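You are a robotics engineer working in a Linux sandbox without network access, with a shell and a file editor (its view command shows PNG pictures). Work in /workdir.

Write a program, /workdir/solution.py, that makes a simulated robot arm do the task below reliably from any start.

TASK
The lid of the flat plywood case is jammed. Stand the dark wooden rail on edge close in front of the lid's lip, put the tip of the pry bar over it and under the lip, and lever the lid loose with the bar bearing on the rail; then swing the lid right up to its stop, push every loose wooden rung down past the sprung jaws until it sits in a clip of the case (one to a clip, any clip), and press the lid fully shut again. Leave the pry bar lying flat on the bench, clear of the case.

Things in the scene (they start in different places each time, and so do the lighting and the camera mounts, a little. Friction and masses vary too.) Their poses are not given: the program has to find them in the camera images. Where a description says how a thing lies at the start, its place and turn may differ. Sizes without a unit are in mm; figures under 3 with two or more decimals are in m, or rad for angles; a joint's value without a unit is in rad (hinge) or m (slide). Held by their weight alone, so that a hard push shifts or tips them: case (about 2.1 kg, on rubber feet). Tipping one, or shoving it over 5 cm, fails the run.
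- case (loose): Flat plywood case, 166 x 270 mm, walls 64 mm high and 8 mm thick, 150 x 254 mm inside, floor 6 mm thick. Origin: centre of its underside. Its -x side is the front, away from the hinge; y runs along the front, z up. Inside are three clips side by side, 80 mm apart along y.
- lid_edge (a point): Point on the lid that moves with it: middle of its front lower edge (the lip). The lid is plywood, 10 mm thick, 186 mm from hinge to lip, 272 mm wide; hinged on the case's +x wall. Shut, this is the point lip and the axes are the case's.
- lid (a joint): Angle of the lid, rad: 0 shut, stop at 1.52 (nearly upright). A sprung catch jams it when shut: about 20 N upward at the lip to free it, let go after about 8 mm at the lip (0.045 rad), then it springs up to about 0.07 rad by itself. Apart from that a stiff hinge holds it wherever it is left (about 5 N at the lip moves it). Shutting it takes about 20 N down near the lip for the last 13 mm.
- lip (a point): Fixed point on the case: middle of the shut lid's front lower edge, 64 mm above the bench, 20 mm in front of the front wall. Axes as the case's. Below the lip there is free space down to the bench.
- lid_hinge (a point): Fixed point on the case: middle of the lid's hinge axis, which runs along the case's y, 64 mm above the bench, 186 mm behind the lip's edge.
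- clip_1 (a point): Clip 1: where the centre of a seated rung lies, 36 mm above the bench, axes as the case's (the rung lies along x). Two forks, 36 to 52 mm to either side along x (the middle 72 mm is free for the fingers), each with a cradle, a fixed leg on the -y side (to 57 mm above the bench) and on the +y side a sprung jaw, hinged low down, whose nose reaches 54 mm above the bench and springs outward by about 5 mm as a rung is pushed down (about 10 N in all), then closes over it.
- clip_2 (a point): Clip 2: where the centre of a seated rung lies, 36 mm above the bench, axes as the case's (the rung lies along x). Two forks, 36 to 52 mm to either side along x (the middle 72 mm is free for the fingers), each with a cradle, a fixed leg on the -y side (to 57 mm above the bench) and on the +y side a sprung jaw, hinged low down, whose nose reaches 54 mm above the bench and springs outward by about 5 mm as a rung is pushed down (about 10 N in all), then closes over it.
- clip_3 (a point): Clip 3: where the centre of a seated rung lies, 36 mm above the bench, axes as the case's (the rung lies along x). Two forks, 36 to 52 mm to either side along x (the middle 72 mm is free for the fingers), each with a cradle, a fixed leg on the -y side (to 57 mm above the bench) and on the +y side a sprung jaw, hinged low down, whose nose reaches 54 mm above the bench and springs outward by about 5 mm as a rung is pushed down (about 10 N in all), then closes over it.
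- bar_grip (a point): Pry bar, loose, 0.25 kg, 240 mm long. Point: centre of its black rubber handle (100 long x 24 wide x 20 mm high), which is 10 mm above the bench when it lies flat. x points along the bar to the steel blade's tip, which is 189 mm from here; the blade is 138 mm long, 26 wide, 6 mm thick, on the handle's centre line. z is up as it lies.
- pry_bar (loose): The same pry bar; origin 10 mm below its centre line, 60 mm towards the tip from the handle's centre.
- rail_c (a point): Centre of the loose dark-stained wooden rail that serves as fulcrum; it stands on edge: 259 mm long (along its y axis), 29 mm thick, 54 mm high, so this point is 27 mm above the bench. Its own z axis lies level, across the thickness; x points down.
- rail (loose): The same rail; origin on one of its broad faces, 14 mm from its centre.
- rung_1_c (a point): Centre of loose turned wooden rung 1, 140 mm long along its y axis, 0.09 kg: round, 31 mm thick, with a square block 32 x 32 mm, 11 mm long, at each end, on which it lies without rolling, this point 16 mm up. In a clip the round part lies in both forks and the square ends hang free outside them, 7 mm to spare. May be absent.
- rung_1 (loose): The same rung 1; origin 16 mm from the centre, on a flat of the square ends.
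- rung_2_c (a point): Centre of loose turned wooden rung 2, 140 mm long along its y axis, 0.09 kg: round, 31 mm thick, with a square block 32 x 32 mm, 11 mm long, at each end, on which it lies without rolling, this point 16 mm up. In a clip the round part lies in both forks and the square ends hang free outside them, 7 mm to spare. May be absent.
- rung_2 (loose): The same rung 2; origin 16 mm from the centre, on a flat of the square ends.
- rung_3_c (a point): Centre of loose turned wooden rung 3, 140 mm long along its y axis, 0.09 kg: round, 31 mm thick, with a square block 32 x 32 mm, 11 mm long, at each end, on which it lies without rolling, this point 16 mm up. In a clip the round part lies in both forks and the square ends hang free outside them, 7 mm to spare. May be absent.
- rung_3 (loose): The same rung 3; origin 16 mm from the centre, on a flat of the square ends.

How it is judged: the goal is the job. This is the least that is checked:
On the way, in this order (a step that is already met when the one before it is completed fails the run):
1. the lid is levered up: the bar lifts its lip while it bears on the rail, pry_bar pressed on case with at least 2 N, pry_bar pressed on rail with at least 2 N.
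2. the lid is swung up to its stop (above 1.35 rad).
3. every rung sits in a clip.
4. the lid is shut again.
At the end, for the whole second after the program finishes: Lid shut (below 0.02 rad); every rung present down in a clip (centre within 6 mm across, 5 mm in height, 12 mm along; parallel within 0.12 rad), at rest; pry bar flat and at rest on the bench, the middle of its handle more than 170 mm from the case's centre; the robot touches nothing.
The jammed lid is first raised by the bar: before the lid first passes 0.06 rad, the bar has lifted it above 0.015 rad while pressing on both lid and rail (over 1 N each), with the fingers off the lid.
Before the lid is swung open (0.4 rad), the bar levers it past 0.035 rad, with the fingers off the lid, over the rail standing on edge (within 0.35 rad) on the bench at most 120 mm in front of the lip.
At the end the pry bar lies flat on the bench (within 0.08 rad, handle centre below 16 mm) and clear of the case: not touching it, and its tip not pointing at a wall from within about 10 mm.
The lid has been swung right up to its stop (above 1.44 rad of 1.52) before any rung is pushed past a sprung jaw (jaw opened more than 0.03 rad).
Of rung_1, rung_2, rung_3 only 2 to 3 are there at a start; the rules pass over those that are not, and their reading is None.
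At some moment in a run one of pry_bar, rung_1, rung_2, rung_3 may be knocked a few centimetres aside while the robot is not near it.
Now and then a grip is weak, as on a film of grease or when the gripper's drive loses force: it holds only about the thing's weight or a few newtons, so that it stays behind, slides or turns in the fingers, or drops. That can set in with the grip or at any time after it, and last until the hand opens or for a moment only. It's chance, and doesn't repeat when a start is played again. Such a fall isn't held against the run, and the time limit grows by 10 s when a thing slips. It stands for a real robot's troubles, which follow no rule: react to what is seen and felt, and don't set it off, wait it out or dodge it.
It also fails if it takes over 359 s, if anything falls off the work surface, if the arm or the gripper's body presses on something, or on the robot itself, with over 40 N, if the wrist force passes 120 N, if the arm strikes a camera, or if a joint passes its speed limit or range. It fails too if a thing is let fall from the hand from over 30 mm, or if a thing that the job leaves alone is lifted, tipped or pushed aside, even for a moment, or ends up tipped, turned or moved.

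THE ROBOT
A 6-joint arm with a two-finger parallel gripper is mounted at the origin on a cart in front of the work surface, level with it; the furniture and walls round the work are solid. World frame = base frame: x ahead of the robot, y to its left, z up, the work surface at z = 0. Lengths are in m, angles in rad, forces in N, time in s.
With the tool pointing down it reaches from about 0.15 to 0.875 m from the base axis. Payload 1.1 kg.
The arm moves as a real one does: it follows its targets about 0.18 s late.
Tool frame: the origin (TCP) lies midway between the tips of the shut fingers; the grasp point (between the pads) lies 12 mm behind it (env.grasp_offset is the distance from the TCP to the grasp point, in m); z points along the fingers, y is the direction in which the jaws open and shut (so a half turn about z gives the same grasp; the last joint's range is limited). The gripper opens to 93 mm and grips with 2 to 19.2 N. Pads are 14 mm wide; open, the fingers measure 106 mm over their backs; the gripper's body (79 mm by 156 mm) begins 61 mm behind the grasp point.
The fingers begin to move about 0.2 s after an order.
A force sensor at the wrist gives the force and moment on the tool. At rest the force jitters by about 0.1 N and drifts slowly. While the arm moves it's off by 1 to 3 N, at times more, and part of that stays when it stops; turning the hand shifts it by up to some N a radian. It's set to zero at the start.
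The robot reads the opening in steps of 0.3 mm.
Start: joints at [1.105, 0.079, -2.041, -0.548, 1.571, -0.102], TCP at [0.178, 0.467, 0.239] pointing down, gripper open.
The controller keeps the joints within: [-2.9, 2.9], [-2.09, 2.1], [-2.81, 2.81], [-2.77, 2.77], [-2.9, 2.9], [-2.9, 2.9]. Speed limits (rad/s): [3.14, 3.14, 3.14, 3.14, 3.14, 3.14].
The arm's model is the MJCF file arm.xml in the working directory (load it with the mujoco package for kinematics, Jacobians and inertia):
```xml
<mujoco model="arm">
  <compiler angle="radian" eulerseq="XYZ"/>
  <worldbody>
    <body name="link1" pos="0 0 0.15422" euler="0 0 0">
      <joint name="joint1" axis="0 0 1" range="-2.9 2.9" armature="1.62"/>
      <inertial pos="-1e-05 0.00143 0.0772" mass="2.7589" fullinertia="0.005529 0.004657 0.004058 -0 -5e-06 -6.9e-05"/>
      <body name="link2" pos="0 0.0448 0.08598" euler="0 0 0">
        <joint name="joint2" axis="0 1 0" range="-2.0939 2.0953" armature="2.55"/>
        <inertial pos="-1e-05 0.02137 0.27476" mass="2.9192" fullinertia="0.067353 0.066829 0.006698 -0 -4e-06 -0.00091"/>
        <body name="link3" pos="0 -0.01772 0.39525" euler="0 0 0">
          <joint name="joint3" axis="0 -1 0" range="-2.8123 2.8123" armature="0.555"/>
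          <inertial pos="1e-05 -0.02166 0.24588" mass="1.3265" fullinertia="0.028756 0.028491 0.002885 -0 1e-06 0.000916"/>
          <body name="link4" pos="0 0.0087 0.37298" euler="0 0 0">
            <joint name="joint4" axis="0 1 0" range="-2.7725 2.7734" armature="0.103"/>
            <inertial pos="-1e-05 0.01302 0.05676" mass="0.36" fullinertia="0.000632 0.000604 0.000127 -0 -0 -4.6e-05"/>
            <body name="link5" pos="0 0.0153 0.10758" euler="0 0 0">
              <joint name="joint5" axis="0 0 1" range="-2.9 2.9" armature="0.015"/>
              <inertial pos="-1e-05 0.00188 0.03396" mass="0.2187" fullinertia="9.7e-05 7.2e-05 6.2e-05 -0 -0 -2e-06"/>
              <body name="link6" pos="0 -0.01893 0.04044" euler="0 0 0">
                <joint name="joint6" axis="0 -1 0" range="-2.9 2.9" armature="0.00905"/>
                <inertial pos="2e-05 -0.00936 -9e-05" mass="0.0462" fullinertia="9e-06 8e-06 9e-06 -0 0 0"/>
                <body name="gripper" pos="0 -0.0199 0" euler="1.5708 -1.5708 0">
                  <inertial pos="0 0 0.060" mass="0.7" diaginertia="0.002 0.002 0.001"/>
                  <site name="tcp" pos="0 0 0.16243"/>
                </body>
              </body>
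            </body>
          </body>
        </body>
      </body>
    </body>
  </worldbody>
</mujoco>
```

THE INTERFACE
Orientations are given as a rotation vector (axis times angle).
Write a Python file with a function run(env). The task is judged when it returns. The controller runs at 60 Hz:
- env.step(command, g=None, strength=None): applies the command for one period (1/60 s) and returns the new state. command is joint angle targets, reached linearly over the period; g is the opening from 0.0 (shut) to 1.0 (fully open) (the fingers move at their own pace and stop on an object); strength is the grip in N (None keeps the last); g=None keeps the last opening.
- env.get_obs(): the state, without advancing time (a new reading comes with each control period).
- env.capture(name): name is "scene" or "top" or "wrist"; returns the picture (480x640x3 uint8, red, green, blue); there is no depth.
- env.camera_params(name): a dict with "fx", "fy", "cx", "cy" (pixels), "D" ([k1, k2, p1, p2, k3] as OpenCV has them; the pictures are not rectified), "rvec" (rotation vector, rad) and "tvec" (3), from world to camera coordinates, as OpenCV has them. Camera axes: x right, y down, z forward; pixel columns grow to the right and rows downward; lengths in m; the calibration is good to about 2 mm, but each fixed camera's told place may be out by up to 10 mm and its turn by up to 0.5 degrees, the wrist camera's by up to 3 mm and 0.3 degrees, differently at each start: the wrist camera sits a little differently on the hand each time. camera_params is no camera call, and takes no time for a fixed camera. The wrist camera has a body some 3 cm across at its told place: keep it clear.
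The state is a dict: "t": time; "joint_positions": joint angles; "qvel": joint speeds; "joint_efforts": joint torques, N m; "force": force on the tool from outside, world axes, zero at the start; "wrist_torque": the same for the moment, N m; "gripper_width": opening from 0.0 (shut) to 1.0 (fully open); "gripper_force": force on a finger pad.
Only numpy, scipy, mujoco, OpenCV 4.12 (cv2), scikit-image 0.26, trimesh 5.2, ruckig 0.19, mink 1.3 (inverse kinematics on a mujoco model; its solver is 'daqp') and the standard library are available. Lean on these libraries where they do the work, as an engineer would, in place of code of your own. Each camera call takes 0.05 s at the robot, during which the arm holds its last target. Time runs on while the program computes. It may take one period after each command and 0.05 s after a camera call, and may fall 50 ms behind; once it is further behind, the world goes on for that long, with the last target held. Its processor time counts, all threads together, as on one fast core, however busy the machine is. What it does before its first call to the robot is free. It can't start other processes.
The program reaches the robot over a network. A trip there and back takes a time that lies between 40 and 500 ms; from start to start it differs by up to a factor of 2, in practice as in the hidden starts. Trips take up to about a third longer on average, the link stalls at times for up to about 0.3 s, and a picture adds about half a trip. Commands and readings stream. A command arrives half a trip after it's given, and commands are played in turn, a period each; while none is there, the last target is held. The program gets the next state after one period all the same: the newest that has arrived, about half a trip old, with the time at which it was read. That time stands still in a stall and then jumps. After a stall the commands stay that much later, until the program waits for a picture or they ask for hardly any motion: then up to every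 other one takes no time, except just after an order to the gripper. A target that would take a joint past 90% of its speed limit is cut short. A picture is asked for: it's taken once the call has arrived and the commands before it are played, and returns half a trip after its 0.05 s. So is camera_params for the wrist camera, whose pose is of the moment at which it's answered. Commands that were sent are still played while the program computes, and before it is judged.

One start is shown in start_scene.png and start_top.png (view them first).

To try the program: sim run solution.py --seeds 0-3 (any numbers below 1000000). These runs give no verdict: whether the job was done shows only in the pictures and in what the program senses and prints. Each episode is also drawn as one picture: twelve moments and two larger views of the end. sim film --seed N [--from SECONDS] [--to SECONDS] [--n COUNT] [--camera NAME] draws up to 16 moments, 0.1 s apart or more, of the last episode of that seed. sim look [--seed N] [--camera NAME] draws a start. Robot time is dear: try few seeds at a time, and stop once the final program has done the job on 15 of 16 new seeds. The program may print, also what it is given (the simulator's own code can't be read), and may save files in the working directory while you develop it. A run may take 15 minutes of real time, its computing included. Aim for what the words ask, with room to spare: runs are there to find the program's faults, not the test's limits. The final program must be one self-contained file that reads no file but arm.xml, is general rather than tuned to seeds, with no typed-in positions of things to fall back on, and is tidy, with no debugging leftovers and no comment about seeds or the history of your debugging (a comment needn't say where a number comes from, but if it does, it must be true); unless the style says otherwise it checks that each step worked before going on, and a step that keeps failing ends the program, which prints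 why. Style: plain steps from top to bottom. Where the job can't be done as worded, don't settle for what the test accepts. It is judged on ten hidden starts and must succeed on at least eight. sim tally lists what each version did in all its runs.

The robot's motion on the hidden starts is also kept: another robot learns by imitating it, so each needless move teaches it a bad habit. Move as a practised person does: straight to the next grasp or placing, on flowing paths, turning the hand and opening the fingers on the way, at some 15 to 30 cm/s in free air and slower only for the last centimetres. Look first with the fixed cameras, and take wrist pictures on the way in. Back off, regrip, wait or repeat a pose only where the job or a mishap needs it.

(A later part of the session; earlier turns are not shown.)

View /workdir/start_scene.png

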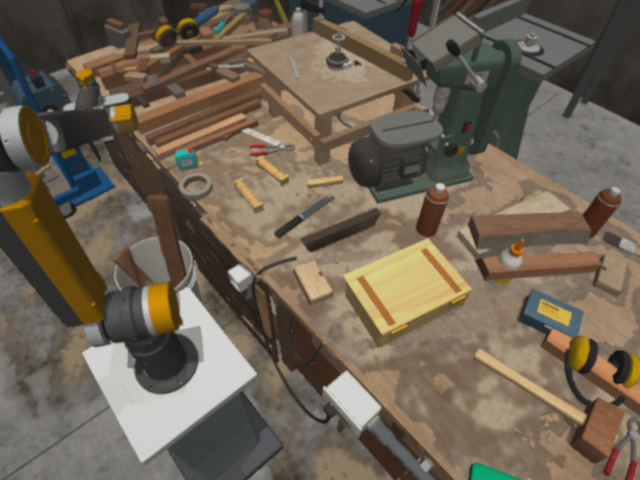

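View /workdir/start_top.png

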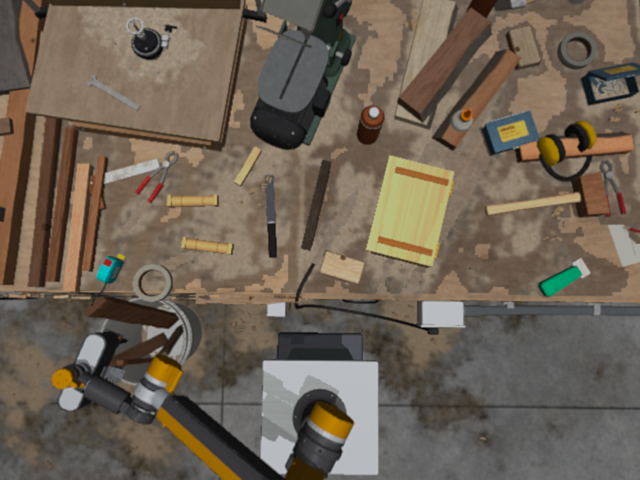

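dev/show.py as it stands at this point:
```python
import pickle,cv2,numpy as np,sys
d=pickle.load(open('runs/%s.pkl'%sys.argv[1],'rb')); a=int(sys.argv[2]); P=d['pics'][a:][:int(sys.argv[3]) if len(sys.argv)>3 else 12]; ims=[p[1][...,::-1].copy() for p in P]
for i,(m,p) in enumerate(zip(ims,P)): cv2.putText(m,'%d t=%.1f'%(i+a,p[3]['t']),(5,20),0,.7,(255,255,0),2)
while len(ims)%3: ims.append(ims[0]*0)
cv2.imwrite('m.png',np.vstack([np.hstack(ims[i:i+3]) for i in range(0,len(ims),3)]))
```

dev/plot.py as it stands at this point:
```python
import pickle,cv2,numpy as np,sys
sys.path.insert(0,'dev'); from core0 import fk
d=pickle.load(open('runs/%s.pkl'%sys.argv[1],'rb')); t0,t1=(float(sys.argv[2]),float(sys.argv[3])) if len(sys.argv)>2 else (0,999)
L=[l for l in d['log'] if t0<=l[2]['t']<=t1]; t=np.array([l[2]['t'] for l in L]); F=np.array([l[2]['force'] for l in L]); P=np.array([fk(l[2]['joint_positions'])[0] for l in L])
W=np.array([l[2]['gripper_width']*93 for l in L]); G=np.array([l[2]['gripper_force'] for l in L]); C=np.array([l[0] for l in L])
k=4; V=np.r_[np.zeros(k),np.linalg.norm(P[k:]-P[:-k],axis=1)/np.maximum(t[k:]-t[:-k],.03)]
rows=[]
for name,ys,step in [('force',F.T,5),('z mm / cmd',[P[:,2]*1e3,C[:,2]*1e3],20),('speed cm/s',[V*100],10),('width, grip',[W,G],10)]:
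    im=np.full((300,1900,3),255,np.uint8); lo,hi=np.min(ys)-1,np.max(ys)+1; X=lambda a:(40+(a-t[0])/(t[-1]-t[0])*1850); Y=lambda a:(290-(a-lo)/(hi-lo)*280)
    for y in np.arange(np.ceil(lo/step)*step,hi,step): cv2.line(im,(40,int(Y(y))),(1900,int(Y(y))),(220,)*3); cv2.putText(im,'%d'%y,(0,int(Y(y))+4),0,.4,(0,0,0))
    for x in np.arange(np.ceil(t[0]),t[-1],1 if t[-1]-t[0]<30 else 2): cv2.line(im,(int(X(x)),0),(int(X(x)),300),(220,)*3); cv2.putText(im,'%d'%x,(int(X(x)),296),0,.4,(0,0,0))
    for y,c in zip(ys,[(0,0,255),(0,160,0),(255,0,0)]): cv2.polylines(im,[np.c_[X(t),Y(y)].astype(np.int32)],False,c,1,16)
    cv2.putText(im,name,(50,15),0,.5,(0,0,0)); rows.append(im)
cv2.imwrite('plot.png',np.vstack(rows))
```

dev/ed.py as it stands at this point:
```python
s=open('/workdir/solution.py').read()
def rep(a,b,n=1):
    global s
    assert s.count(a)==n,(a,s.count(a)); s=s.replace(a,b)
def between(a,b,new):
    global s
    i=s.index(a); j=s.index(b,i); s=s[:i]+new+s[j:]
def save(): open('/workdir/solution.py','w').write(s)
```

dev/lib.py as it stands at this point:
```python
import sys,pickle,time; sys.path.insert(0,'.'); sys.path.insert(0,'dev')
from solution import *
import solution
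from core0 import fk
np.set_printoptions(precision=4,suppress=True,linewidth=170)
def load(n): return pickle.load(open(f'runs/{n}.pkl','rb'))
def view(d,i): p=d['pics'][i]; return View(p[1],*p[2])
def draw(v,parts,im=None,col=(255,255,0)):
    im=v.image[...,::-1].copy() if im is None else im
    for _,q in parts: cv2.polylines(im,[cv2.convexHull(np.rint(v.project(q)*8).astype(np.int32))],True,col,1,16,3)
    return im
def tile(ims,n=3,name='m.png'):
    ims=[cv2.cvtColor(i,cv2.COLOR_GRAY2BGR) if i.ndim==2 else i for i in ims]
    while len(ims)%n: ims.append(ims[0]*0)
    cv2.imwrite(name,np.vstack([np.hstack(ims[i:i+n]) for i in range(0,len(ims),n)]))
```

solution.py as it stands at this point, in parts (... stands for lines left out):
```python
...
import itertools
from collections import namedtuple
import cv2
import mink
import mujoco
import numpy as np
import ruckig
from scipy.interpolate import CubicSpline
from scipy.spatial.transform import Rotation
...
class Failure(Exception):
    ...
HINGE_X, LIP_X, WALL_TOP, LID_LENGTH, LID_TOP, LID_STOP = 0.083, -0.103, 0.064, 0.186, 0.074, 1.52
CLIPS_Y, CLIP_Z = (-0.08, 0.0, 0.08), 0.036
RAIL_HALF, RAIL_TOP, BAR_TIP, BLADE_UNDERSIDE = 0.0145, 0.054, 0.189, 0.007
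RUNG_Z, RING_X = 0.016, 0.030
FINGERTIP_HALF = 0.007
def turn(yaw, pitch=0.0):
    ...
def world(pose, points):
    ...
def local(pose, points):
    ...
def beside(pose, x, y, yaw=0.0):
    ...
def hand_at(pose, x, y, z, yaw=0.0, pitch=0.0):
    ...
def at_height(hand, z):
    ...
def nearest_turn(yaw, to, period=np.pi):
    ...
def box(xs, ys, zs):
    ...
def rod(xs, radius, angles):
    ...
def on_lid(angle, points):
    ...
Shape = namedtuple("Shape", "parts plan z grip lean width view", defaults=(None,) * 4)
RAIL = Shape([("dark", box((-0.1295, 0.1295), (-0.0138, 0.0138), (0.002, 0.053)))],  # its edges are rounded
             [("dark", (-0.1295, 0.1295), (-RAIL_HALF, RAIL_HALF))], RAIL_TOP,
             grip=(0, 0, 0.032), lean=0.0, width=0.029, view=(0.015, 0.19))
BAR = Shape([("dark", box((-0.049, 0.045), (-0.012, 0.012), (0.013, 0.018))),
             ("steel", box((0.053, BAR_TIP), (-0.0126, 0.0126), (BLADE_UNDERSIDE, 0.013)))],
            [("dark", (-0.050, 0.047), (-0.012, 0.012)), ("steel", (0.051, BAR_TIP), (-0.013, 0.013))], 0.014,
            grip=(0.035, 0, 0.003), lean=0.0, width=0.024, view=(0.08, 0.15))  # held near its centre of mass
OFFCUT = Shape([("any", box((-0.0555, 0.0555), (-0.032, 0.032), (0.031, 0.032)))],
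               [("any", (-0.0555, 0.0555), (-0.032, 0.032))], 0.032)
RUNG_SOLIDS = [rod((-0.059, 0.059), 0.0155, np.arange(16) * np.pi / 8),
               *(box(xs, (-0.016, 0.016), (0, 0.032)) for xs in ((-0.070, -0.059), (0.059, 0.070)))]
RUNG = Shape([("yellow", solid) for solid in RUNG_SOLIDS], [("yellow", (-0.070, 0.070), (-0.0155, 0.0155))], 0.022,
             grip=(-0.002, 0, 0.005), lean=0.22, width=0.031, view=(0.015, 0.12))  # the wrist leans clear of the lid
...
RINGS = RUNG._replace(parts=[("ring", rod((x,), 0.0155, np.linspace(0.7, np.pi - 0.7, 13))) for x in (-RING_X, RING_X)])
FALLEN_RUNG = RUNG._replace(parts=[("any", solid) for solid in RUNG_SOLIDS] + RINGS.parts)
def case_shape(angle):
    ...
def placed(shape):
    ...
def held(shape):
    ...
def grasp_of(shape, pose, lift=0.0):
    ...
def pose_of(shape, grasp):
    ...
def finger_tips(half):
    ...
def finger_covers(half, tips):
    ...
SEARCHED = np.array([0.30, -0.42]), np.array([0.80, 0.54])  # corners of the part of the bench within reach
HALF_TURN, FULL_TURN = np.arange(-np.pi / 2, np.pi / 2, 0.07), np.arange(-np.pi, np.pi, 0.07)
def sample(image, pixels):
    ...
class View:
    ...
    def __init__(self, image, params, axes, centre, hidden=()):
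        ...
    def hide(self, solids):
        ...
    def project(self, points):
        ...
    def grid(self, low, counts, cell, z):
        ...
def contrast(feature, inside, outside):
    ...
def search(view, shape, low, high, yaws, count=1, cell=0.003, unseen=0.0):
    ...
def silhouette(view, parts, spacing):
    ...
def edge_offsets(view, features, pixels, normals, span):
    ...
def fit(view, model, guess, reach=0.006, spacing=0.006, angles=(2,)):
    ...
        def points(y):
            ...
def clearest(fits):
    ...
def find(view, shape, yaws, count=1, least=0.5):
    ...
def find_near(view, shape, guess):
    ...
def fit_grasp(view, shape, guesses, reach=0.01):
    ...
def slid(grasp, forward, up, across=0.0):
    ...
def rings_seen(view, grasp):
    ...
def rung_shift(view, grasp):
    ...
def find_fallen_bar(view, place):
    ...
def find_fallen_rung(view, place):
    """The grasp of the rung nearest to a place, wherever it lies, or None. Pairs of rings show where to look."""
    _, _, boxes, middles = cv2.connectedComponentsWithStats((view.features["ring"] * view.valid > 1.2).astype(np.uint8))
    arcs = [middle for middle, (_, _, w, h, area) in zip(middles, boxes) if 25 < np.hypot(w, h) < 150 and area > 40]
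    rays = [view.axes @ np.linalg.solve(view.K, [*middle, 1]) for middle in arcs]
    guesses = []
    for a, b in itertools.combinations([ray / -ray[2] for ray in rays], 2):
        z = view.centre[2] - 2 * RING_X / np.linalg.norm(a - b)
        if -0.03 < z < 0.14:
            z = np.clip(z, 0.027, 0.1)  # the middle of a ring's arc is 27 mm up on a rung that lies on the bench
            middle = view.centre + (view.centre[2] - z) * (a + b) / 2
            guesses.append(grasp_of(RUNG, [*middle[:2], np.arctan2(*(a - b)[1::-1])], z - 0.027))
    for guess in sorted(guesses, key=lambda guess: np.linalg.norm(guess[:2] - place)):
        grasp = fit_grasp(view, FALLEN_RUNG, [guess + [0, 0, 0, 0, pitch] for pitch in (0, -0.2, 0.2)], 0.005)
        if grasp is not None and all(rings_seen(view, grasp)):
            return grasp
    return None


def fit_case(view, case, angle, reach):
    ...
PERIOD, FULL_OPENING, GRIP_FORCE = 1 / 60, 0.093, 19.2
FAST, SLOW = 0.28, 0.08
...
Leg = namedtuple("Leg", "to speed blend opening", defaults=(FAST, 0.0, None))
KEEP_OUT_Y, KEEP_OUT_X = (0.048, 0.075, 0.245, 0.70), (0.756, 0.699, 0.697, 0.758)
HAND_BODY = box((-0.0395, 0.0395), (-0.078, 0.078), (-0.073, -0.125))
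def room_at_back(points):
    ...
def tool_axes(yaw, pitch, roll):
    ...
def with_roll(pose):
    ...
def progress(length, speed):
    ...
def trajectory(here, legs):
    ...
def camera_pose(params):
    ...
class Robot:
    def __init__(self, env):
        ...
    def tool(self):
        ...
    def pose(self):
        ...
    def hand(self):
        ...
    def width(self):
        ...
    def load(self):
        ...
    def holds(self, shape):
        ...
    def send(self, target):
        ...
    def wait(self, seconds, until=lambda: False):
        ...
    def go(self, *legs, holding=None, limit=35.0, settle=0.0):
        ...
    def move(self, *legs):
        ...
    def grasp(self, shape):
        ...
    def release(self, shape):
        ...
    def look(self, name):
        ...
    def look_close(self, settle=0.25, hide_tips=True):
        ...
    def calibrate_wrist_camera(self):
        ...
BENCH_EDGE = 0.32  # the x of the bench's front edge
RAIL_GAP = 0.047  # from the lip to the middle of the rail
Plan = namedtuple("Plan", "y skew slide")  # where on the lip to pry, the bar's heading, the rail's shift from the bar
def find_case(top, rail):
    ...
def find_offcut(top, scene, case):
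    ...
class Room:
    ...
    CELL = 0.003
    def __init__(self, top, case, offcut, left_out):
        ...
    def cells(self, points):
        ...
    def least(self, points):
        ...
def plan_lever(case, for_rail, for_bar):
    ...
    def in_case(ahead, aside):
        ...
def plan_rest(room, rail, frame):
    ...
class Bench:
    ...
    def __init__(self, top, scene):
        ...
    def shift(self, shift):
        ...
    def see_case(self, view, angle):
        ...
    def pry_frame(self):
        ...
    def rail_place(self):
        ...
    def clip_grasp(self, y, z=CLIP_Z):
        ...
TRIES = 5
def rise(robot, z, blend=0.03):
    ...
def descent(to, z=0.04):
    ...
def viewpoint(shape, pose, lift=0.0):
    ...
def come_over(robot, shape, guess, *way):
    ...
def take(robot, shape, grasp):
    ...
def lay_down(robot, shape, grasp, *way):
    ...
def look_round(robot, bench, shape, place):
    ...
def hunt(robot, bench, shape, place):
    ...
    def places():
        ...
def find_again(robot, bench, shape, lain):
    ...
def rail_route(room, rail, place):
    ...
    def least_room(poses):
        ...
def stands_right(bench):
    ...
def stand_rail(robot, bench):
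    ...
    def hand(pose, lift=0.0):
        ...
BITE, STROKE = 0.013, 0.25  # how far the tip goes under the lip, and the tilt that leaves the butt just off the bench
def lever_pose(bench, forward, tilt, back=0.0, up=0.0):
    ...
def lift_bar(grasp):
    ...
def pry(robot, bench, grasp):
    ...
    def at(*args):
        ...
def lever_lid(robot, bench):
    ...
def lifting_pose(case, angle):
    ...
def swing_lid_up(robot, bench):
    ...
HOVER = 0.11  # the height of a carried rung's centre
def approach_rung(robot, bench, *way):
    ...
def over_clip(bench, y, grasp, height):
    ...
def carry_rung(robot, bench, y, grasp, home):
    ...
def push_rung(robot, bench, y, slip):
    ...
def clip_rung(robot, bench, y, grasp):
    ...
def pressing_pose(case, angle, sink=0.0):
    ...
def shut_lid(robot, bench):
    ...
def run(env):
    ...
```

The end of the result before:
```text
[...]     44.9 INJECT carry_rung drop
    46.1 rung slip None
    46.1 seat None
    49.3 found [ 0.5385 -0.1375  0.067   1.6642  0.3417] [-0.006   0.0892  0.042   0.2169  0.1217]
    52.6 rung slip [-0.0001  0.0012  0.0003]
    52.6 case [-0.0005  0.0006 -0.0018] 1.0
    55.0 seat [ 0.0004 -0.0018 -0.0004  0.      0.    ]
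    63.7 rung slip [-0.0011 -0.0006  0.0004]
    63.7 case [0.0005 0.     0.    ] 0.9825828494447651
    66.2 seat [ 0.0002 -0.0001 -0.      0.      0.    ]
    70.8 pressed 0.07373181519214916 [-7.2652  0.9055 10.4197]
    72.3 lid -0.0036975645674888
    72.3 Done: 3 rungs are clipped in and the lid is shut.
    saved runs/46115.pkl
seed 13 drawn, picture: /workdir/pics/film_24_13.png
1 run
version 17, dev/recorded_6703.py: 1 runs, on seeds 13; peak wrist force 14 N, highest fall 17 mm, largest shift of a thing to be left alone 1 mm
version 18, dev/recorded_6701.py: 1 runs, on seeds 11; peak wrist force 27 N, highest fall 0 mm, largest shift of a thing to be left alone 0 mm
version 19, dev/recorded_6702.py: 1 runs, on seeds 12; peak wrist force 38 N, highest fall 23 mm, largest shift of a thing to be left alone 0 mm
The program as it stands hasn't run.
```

```bash
cd /workdir && python dev/show.py 47487 14 18; python dev/plot.py 47487 38 112
```

View /workdir/m.png

View /workdir/plot.png

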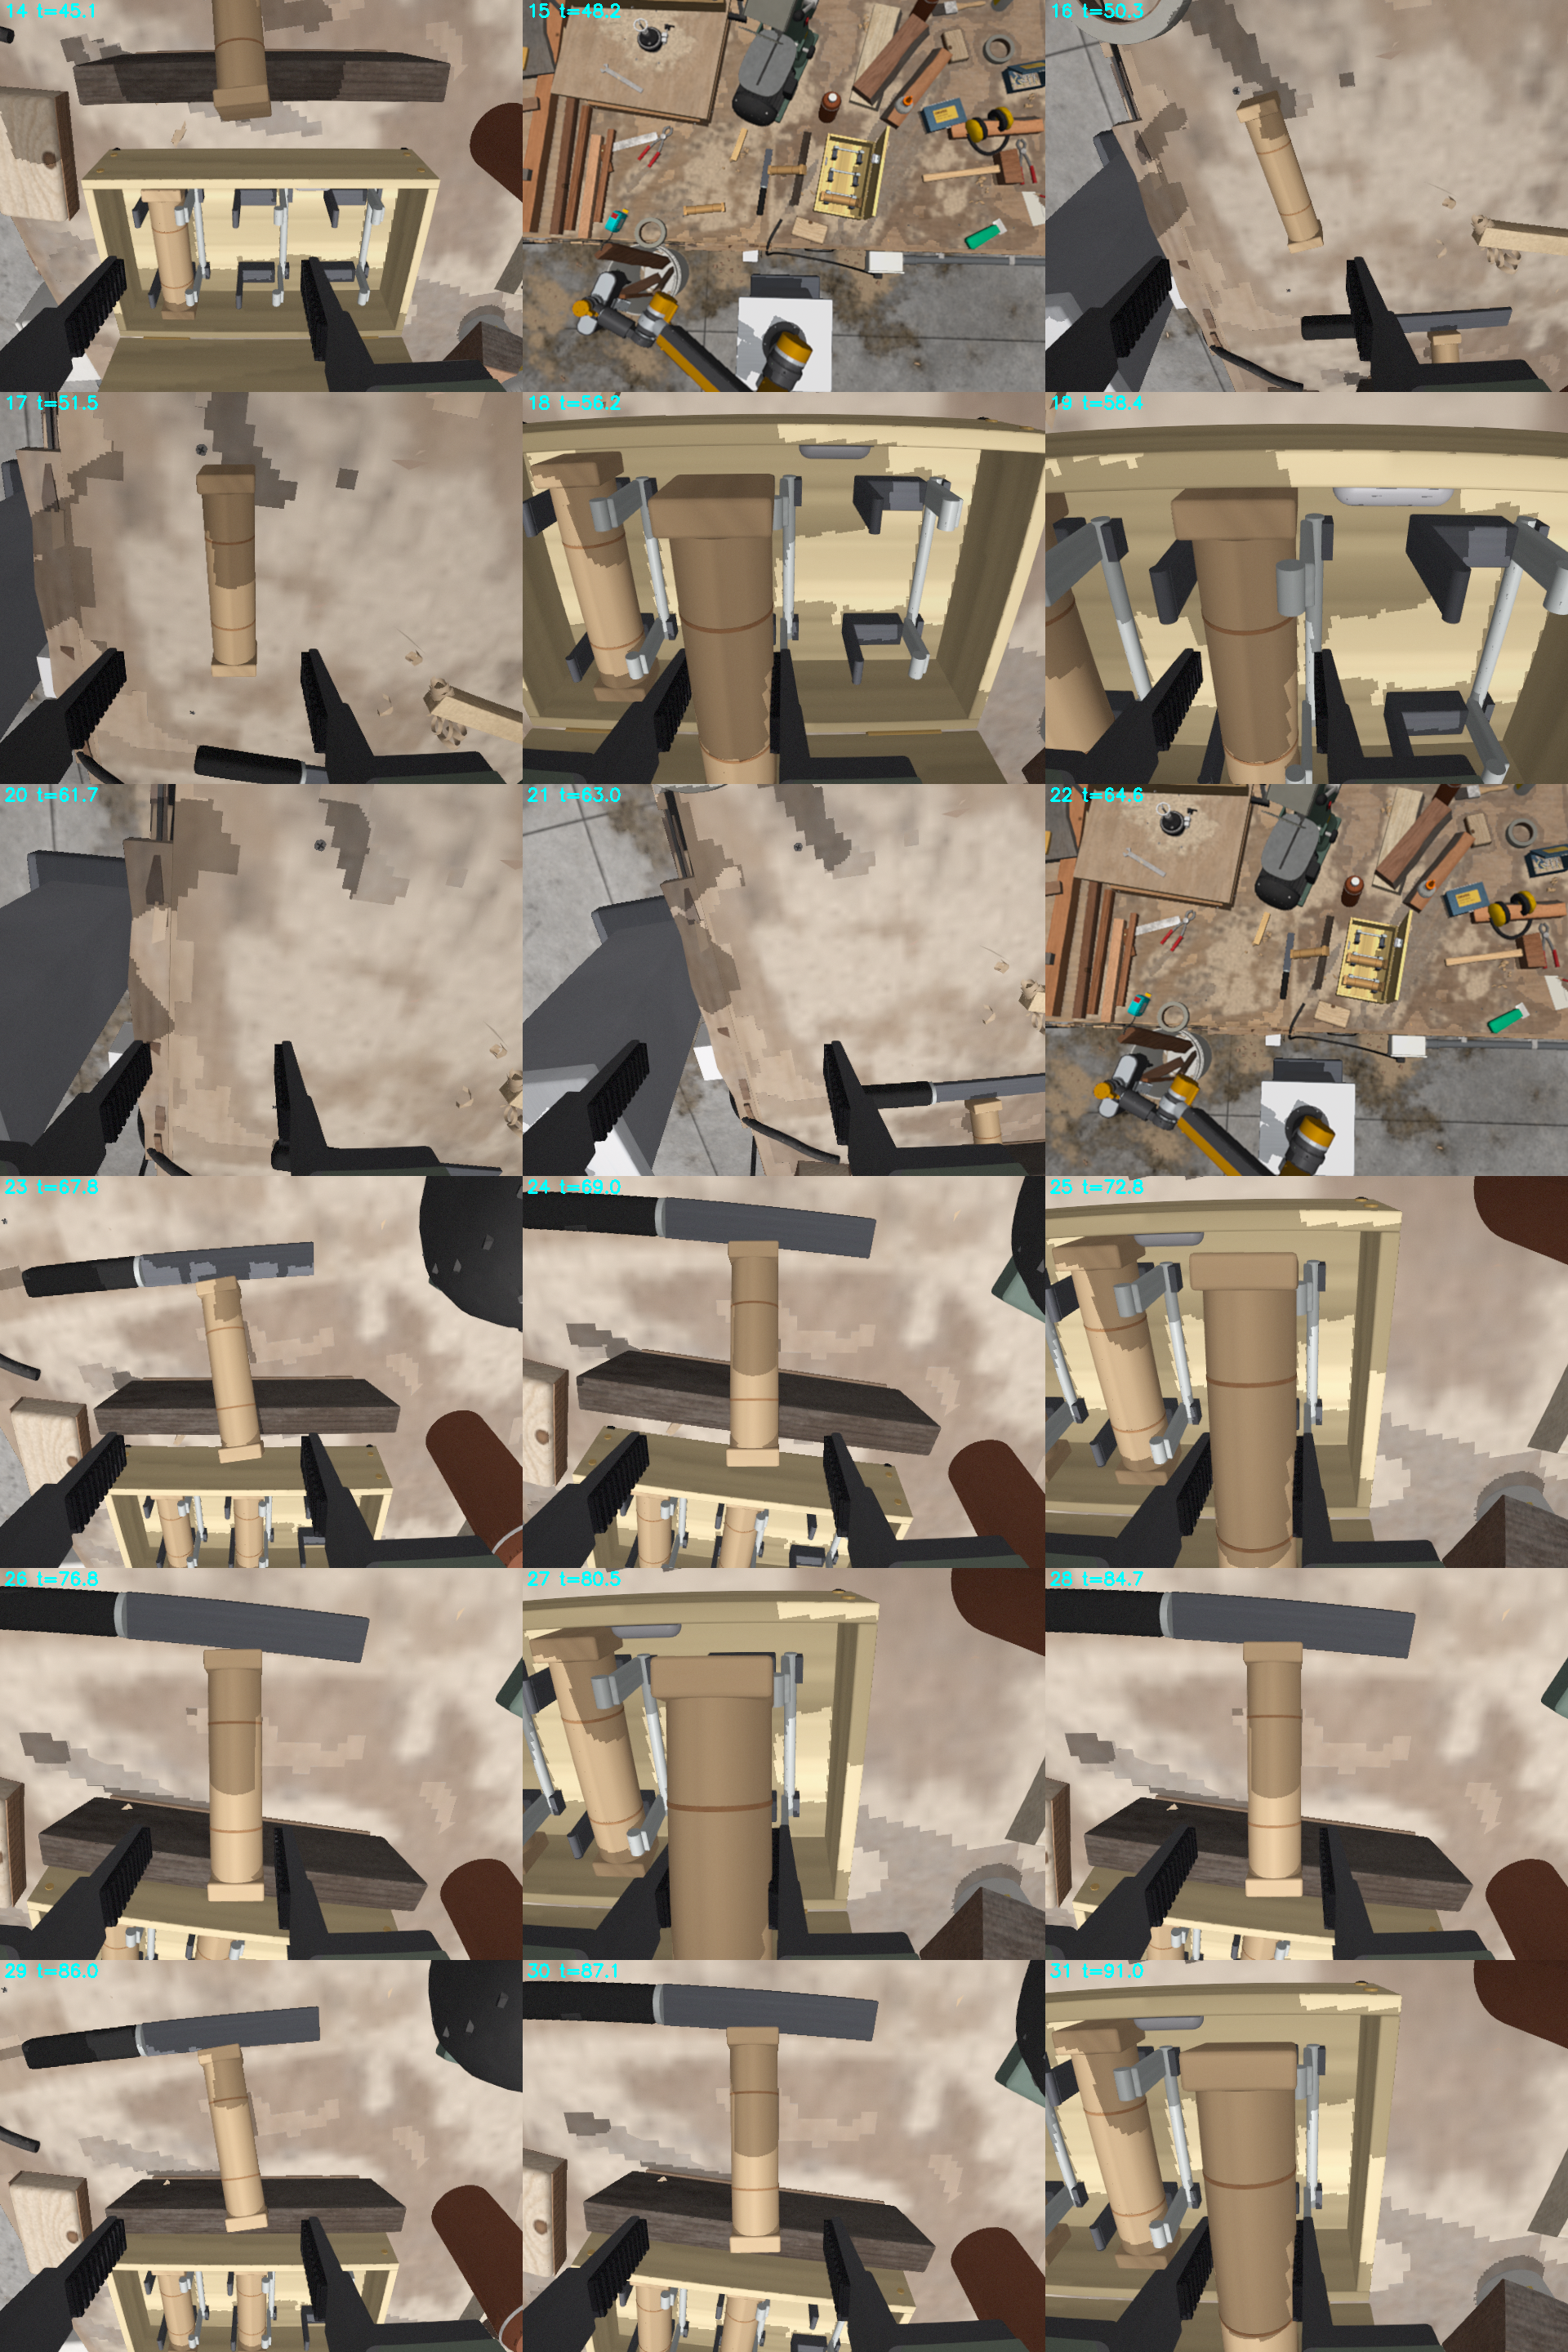

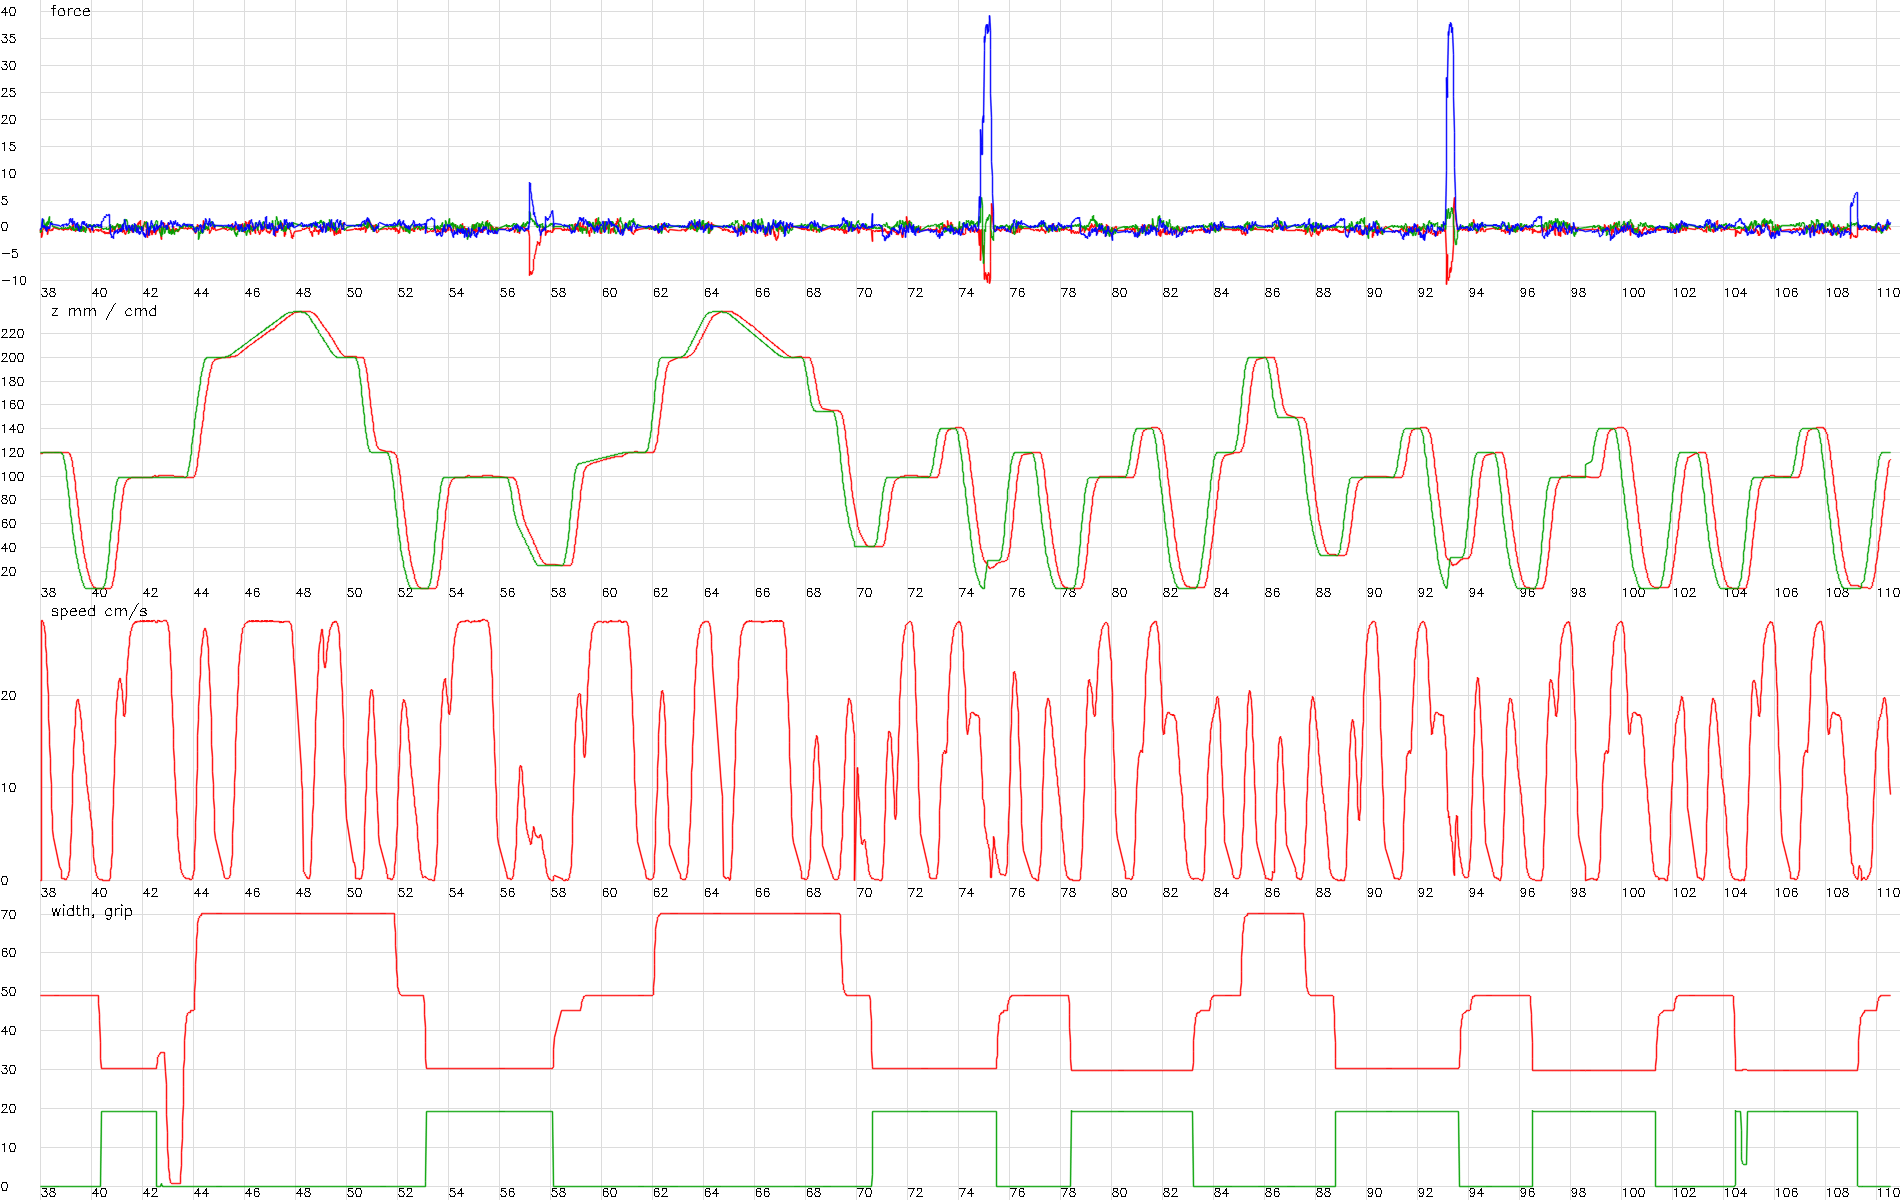

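```bash
cd /workdir && python - <<'E'
import sys; sys.path.insert(0,'dev')
from ed import *
rep("for pitch in (0, -0.2, 0.2)], 0.005)","for pitch in (0, -0.2, 0.2, -0.5, 0.5)], 0.005)")
save()
from lib import *
d=load(47487); T=[]
for i in (23,24,26,28,29,30):
    v=view(d,i); g=find_fallen_rung(v,np.array([.59,-.01])); print(i,g); T.append(draw(v,held(RUNG)(g)) if g is not None else v.image[...,::-1])
tile(T)
d=load(46270)
for l in d['log']:
    if np.linalg.norm(l[2]['force'])>17: print(round(l[2]['t'],2),l[4],l[0],l[2]['force'])
E
python dev/plot.py 46115
```

View /workdir/m.png

View /workdir/pics/film_24_13.png

```text
23 [ 0.5879 -0.0007  0.0397  1.5772  0.7799]
24 [ 0.5881 -0.0004  0.0403  1.5795  0.8046]
26 [ 0.5921 -0.0039  0.034   1.5882  0.6455]
28 [ 0.5882 -0.0002  0.0342  1.5781  0.64  ]
29 [0.5873 0.0002 0.0339 1.5719 0.6146]
30 [ 0.5879 -0.0006  0.0331  1.5781  0.6423]
17.79 lever_lid [ 0.5894  0.0511  0.0035 -0.6     0.    ] [-12.4107   0.3177  17.3002]
17.8 lever_lid [ 0.5894  0.0511  0.0035 -0.6     0.    ] [-15.1871   0.2708  21.4717]
17.82 lever_lid [ 0.5894  0.0511  0.0035 -0.6     0.    ] [-17.5252  -0.0729  20.4519]
17.84 lever_lid [ 0.5894  0.0511  0.0035 -0.6     0.    ] [-17.5327  -0.4802  19.6307]
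17.86 lever_lid [ 0.5894  0.0511  0.0035 -0.6     0.    ] [-11.2761  -0.5263  13.6549]
17.89 lever_lid [ 0.5894  0.0511  0.0035 -0.6     0.    ] [-13.8905  -0.3644  17.1067]
17.91 lever_lid [ 0.5894  0.0511  0.0035 -0.6     0.    ] [-15.2744  -0.1908  18.882 ]
17.93 lever_lid [ 0.5894  0.0511  0.0035 -0.6     0.    ] [-16.1339  -0.2252  19.8316]
17.94 lever_lid [ 0.5894  0.0511  0.0035 -0.6     0.    ] [-16.6134  -0.4598  20.0037]
17.96 lever_lid [ 0.5894  0.0511  0.0035 -0.6     0.    ] [-16.7429  -0.3005  19.8123]
17.98 lever_lid [ 0.5894  0.0511  0.0035 -0.6     0.    ] [-17.1259  -0.4723  20.0284]
17.98 lever_lid [ 0.5894  0.0511  0.0035 -0.6     0.    ] [-17.1565  -0.4691  20.0676]
18.01 lever_lid [ 0.5894  0.0511  0.0035 -0.6     0.    ] [-17.6032  -0.6148  20.4994]
18.02 lever_lid [ 0.5894  0.0511  0.0035 -0.6     0.    ] [-17.7452  -0.4814  20.7389]
18.04 lever_lid [ 0.5894  0.0511  0.0035 -0.6     0.    ] [-17.9959  -0.5504  20.7176]
18.05 lever_lid [ 0.5894  0.0511  0.0035 -0.6     0.    ] [-18.1161  -0.4984  20.9668]
18.07 lever_lid [ 0.5894  0.0511  0.0035 -0.6     0.    ] [-18.4235  -0.4815  21.0099]
```

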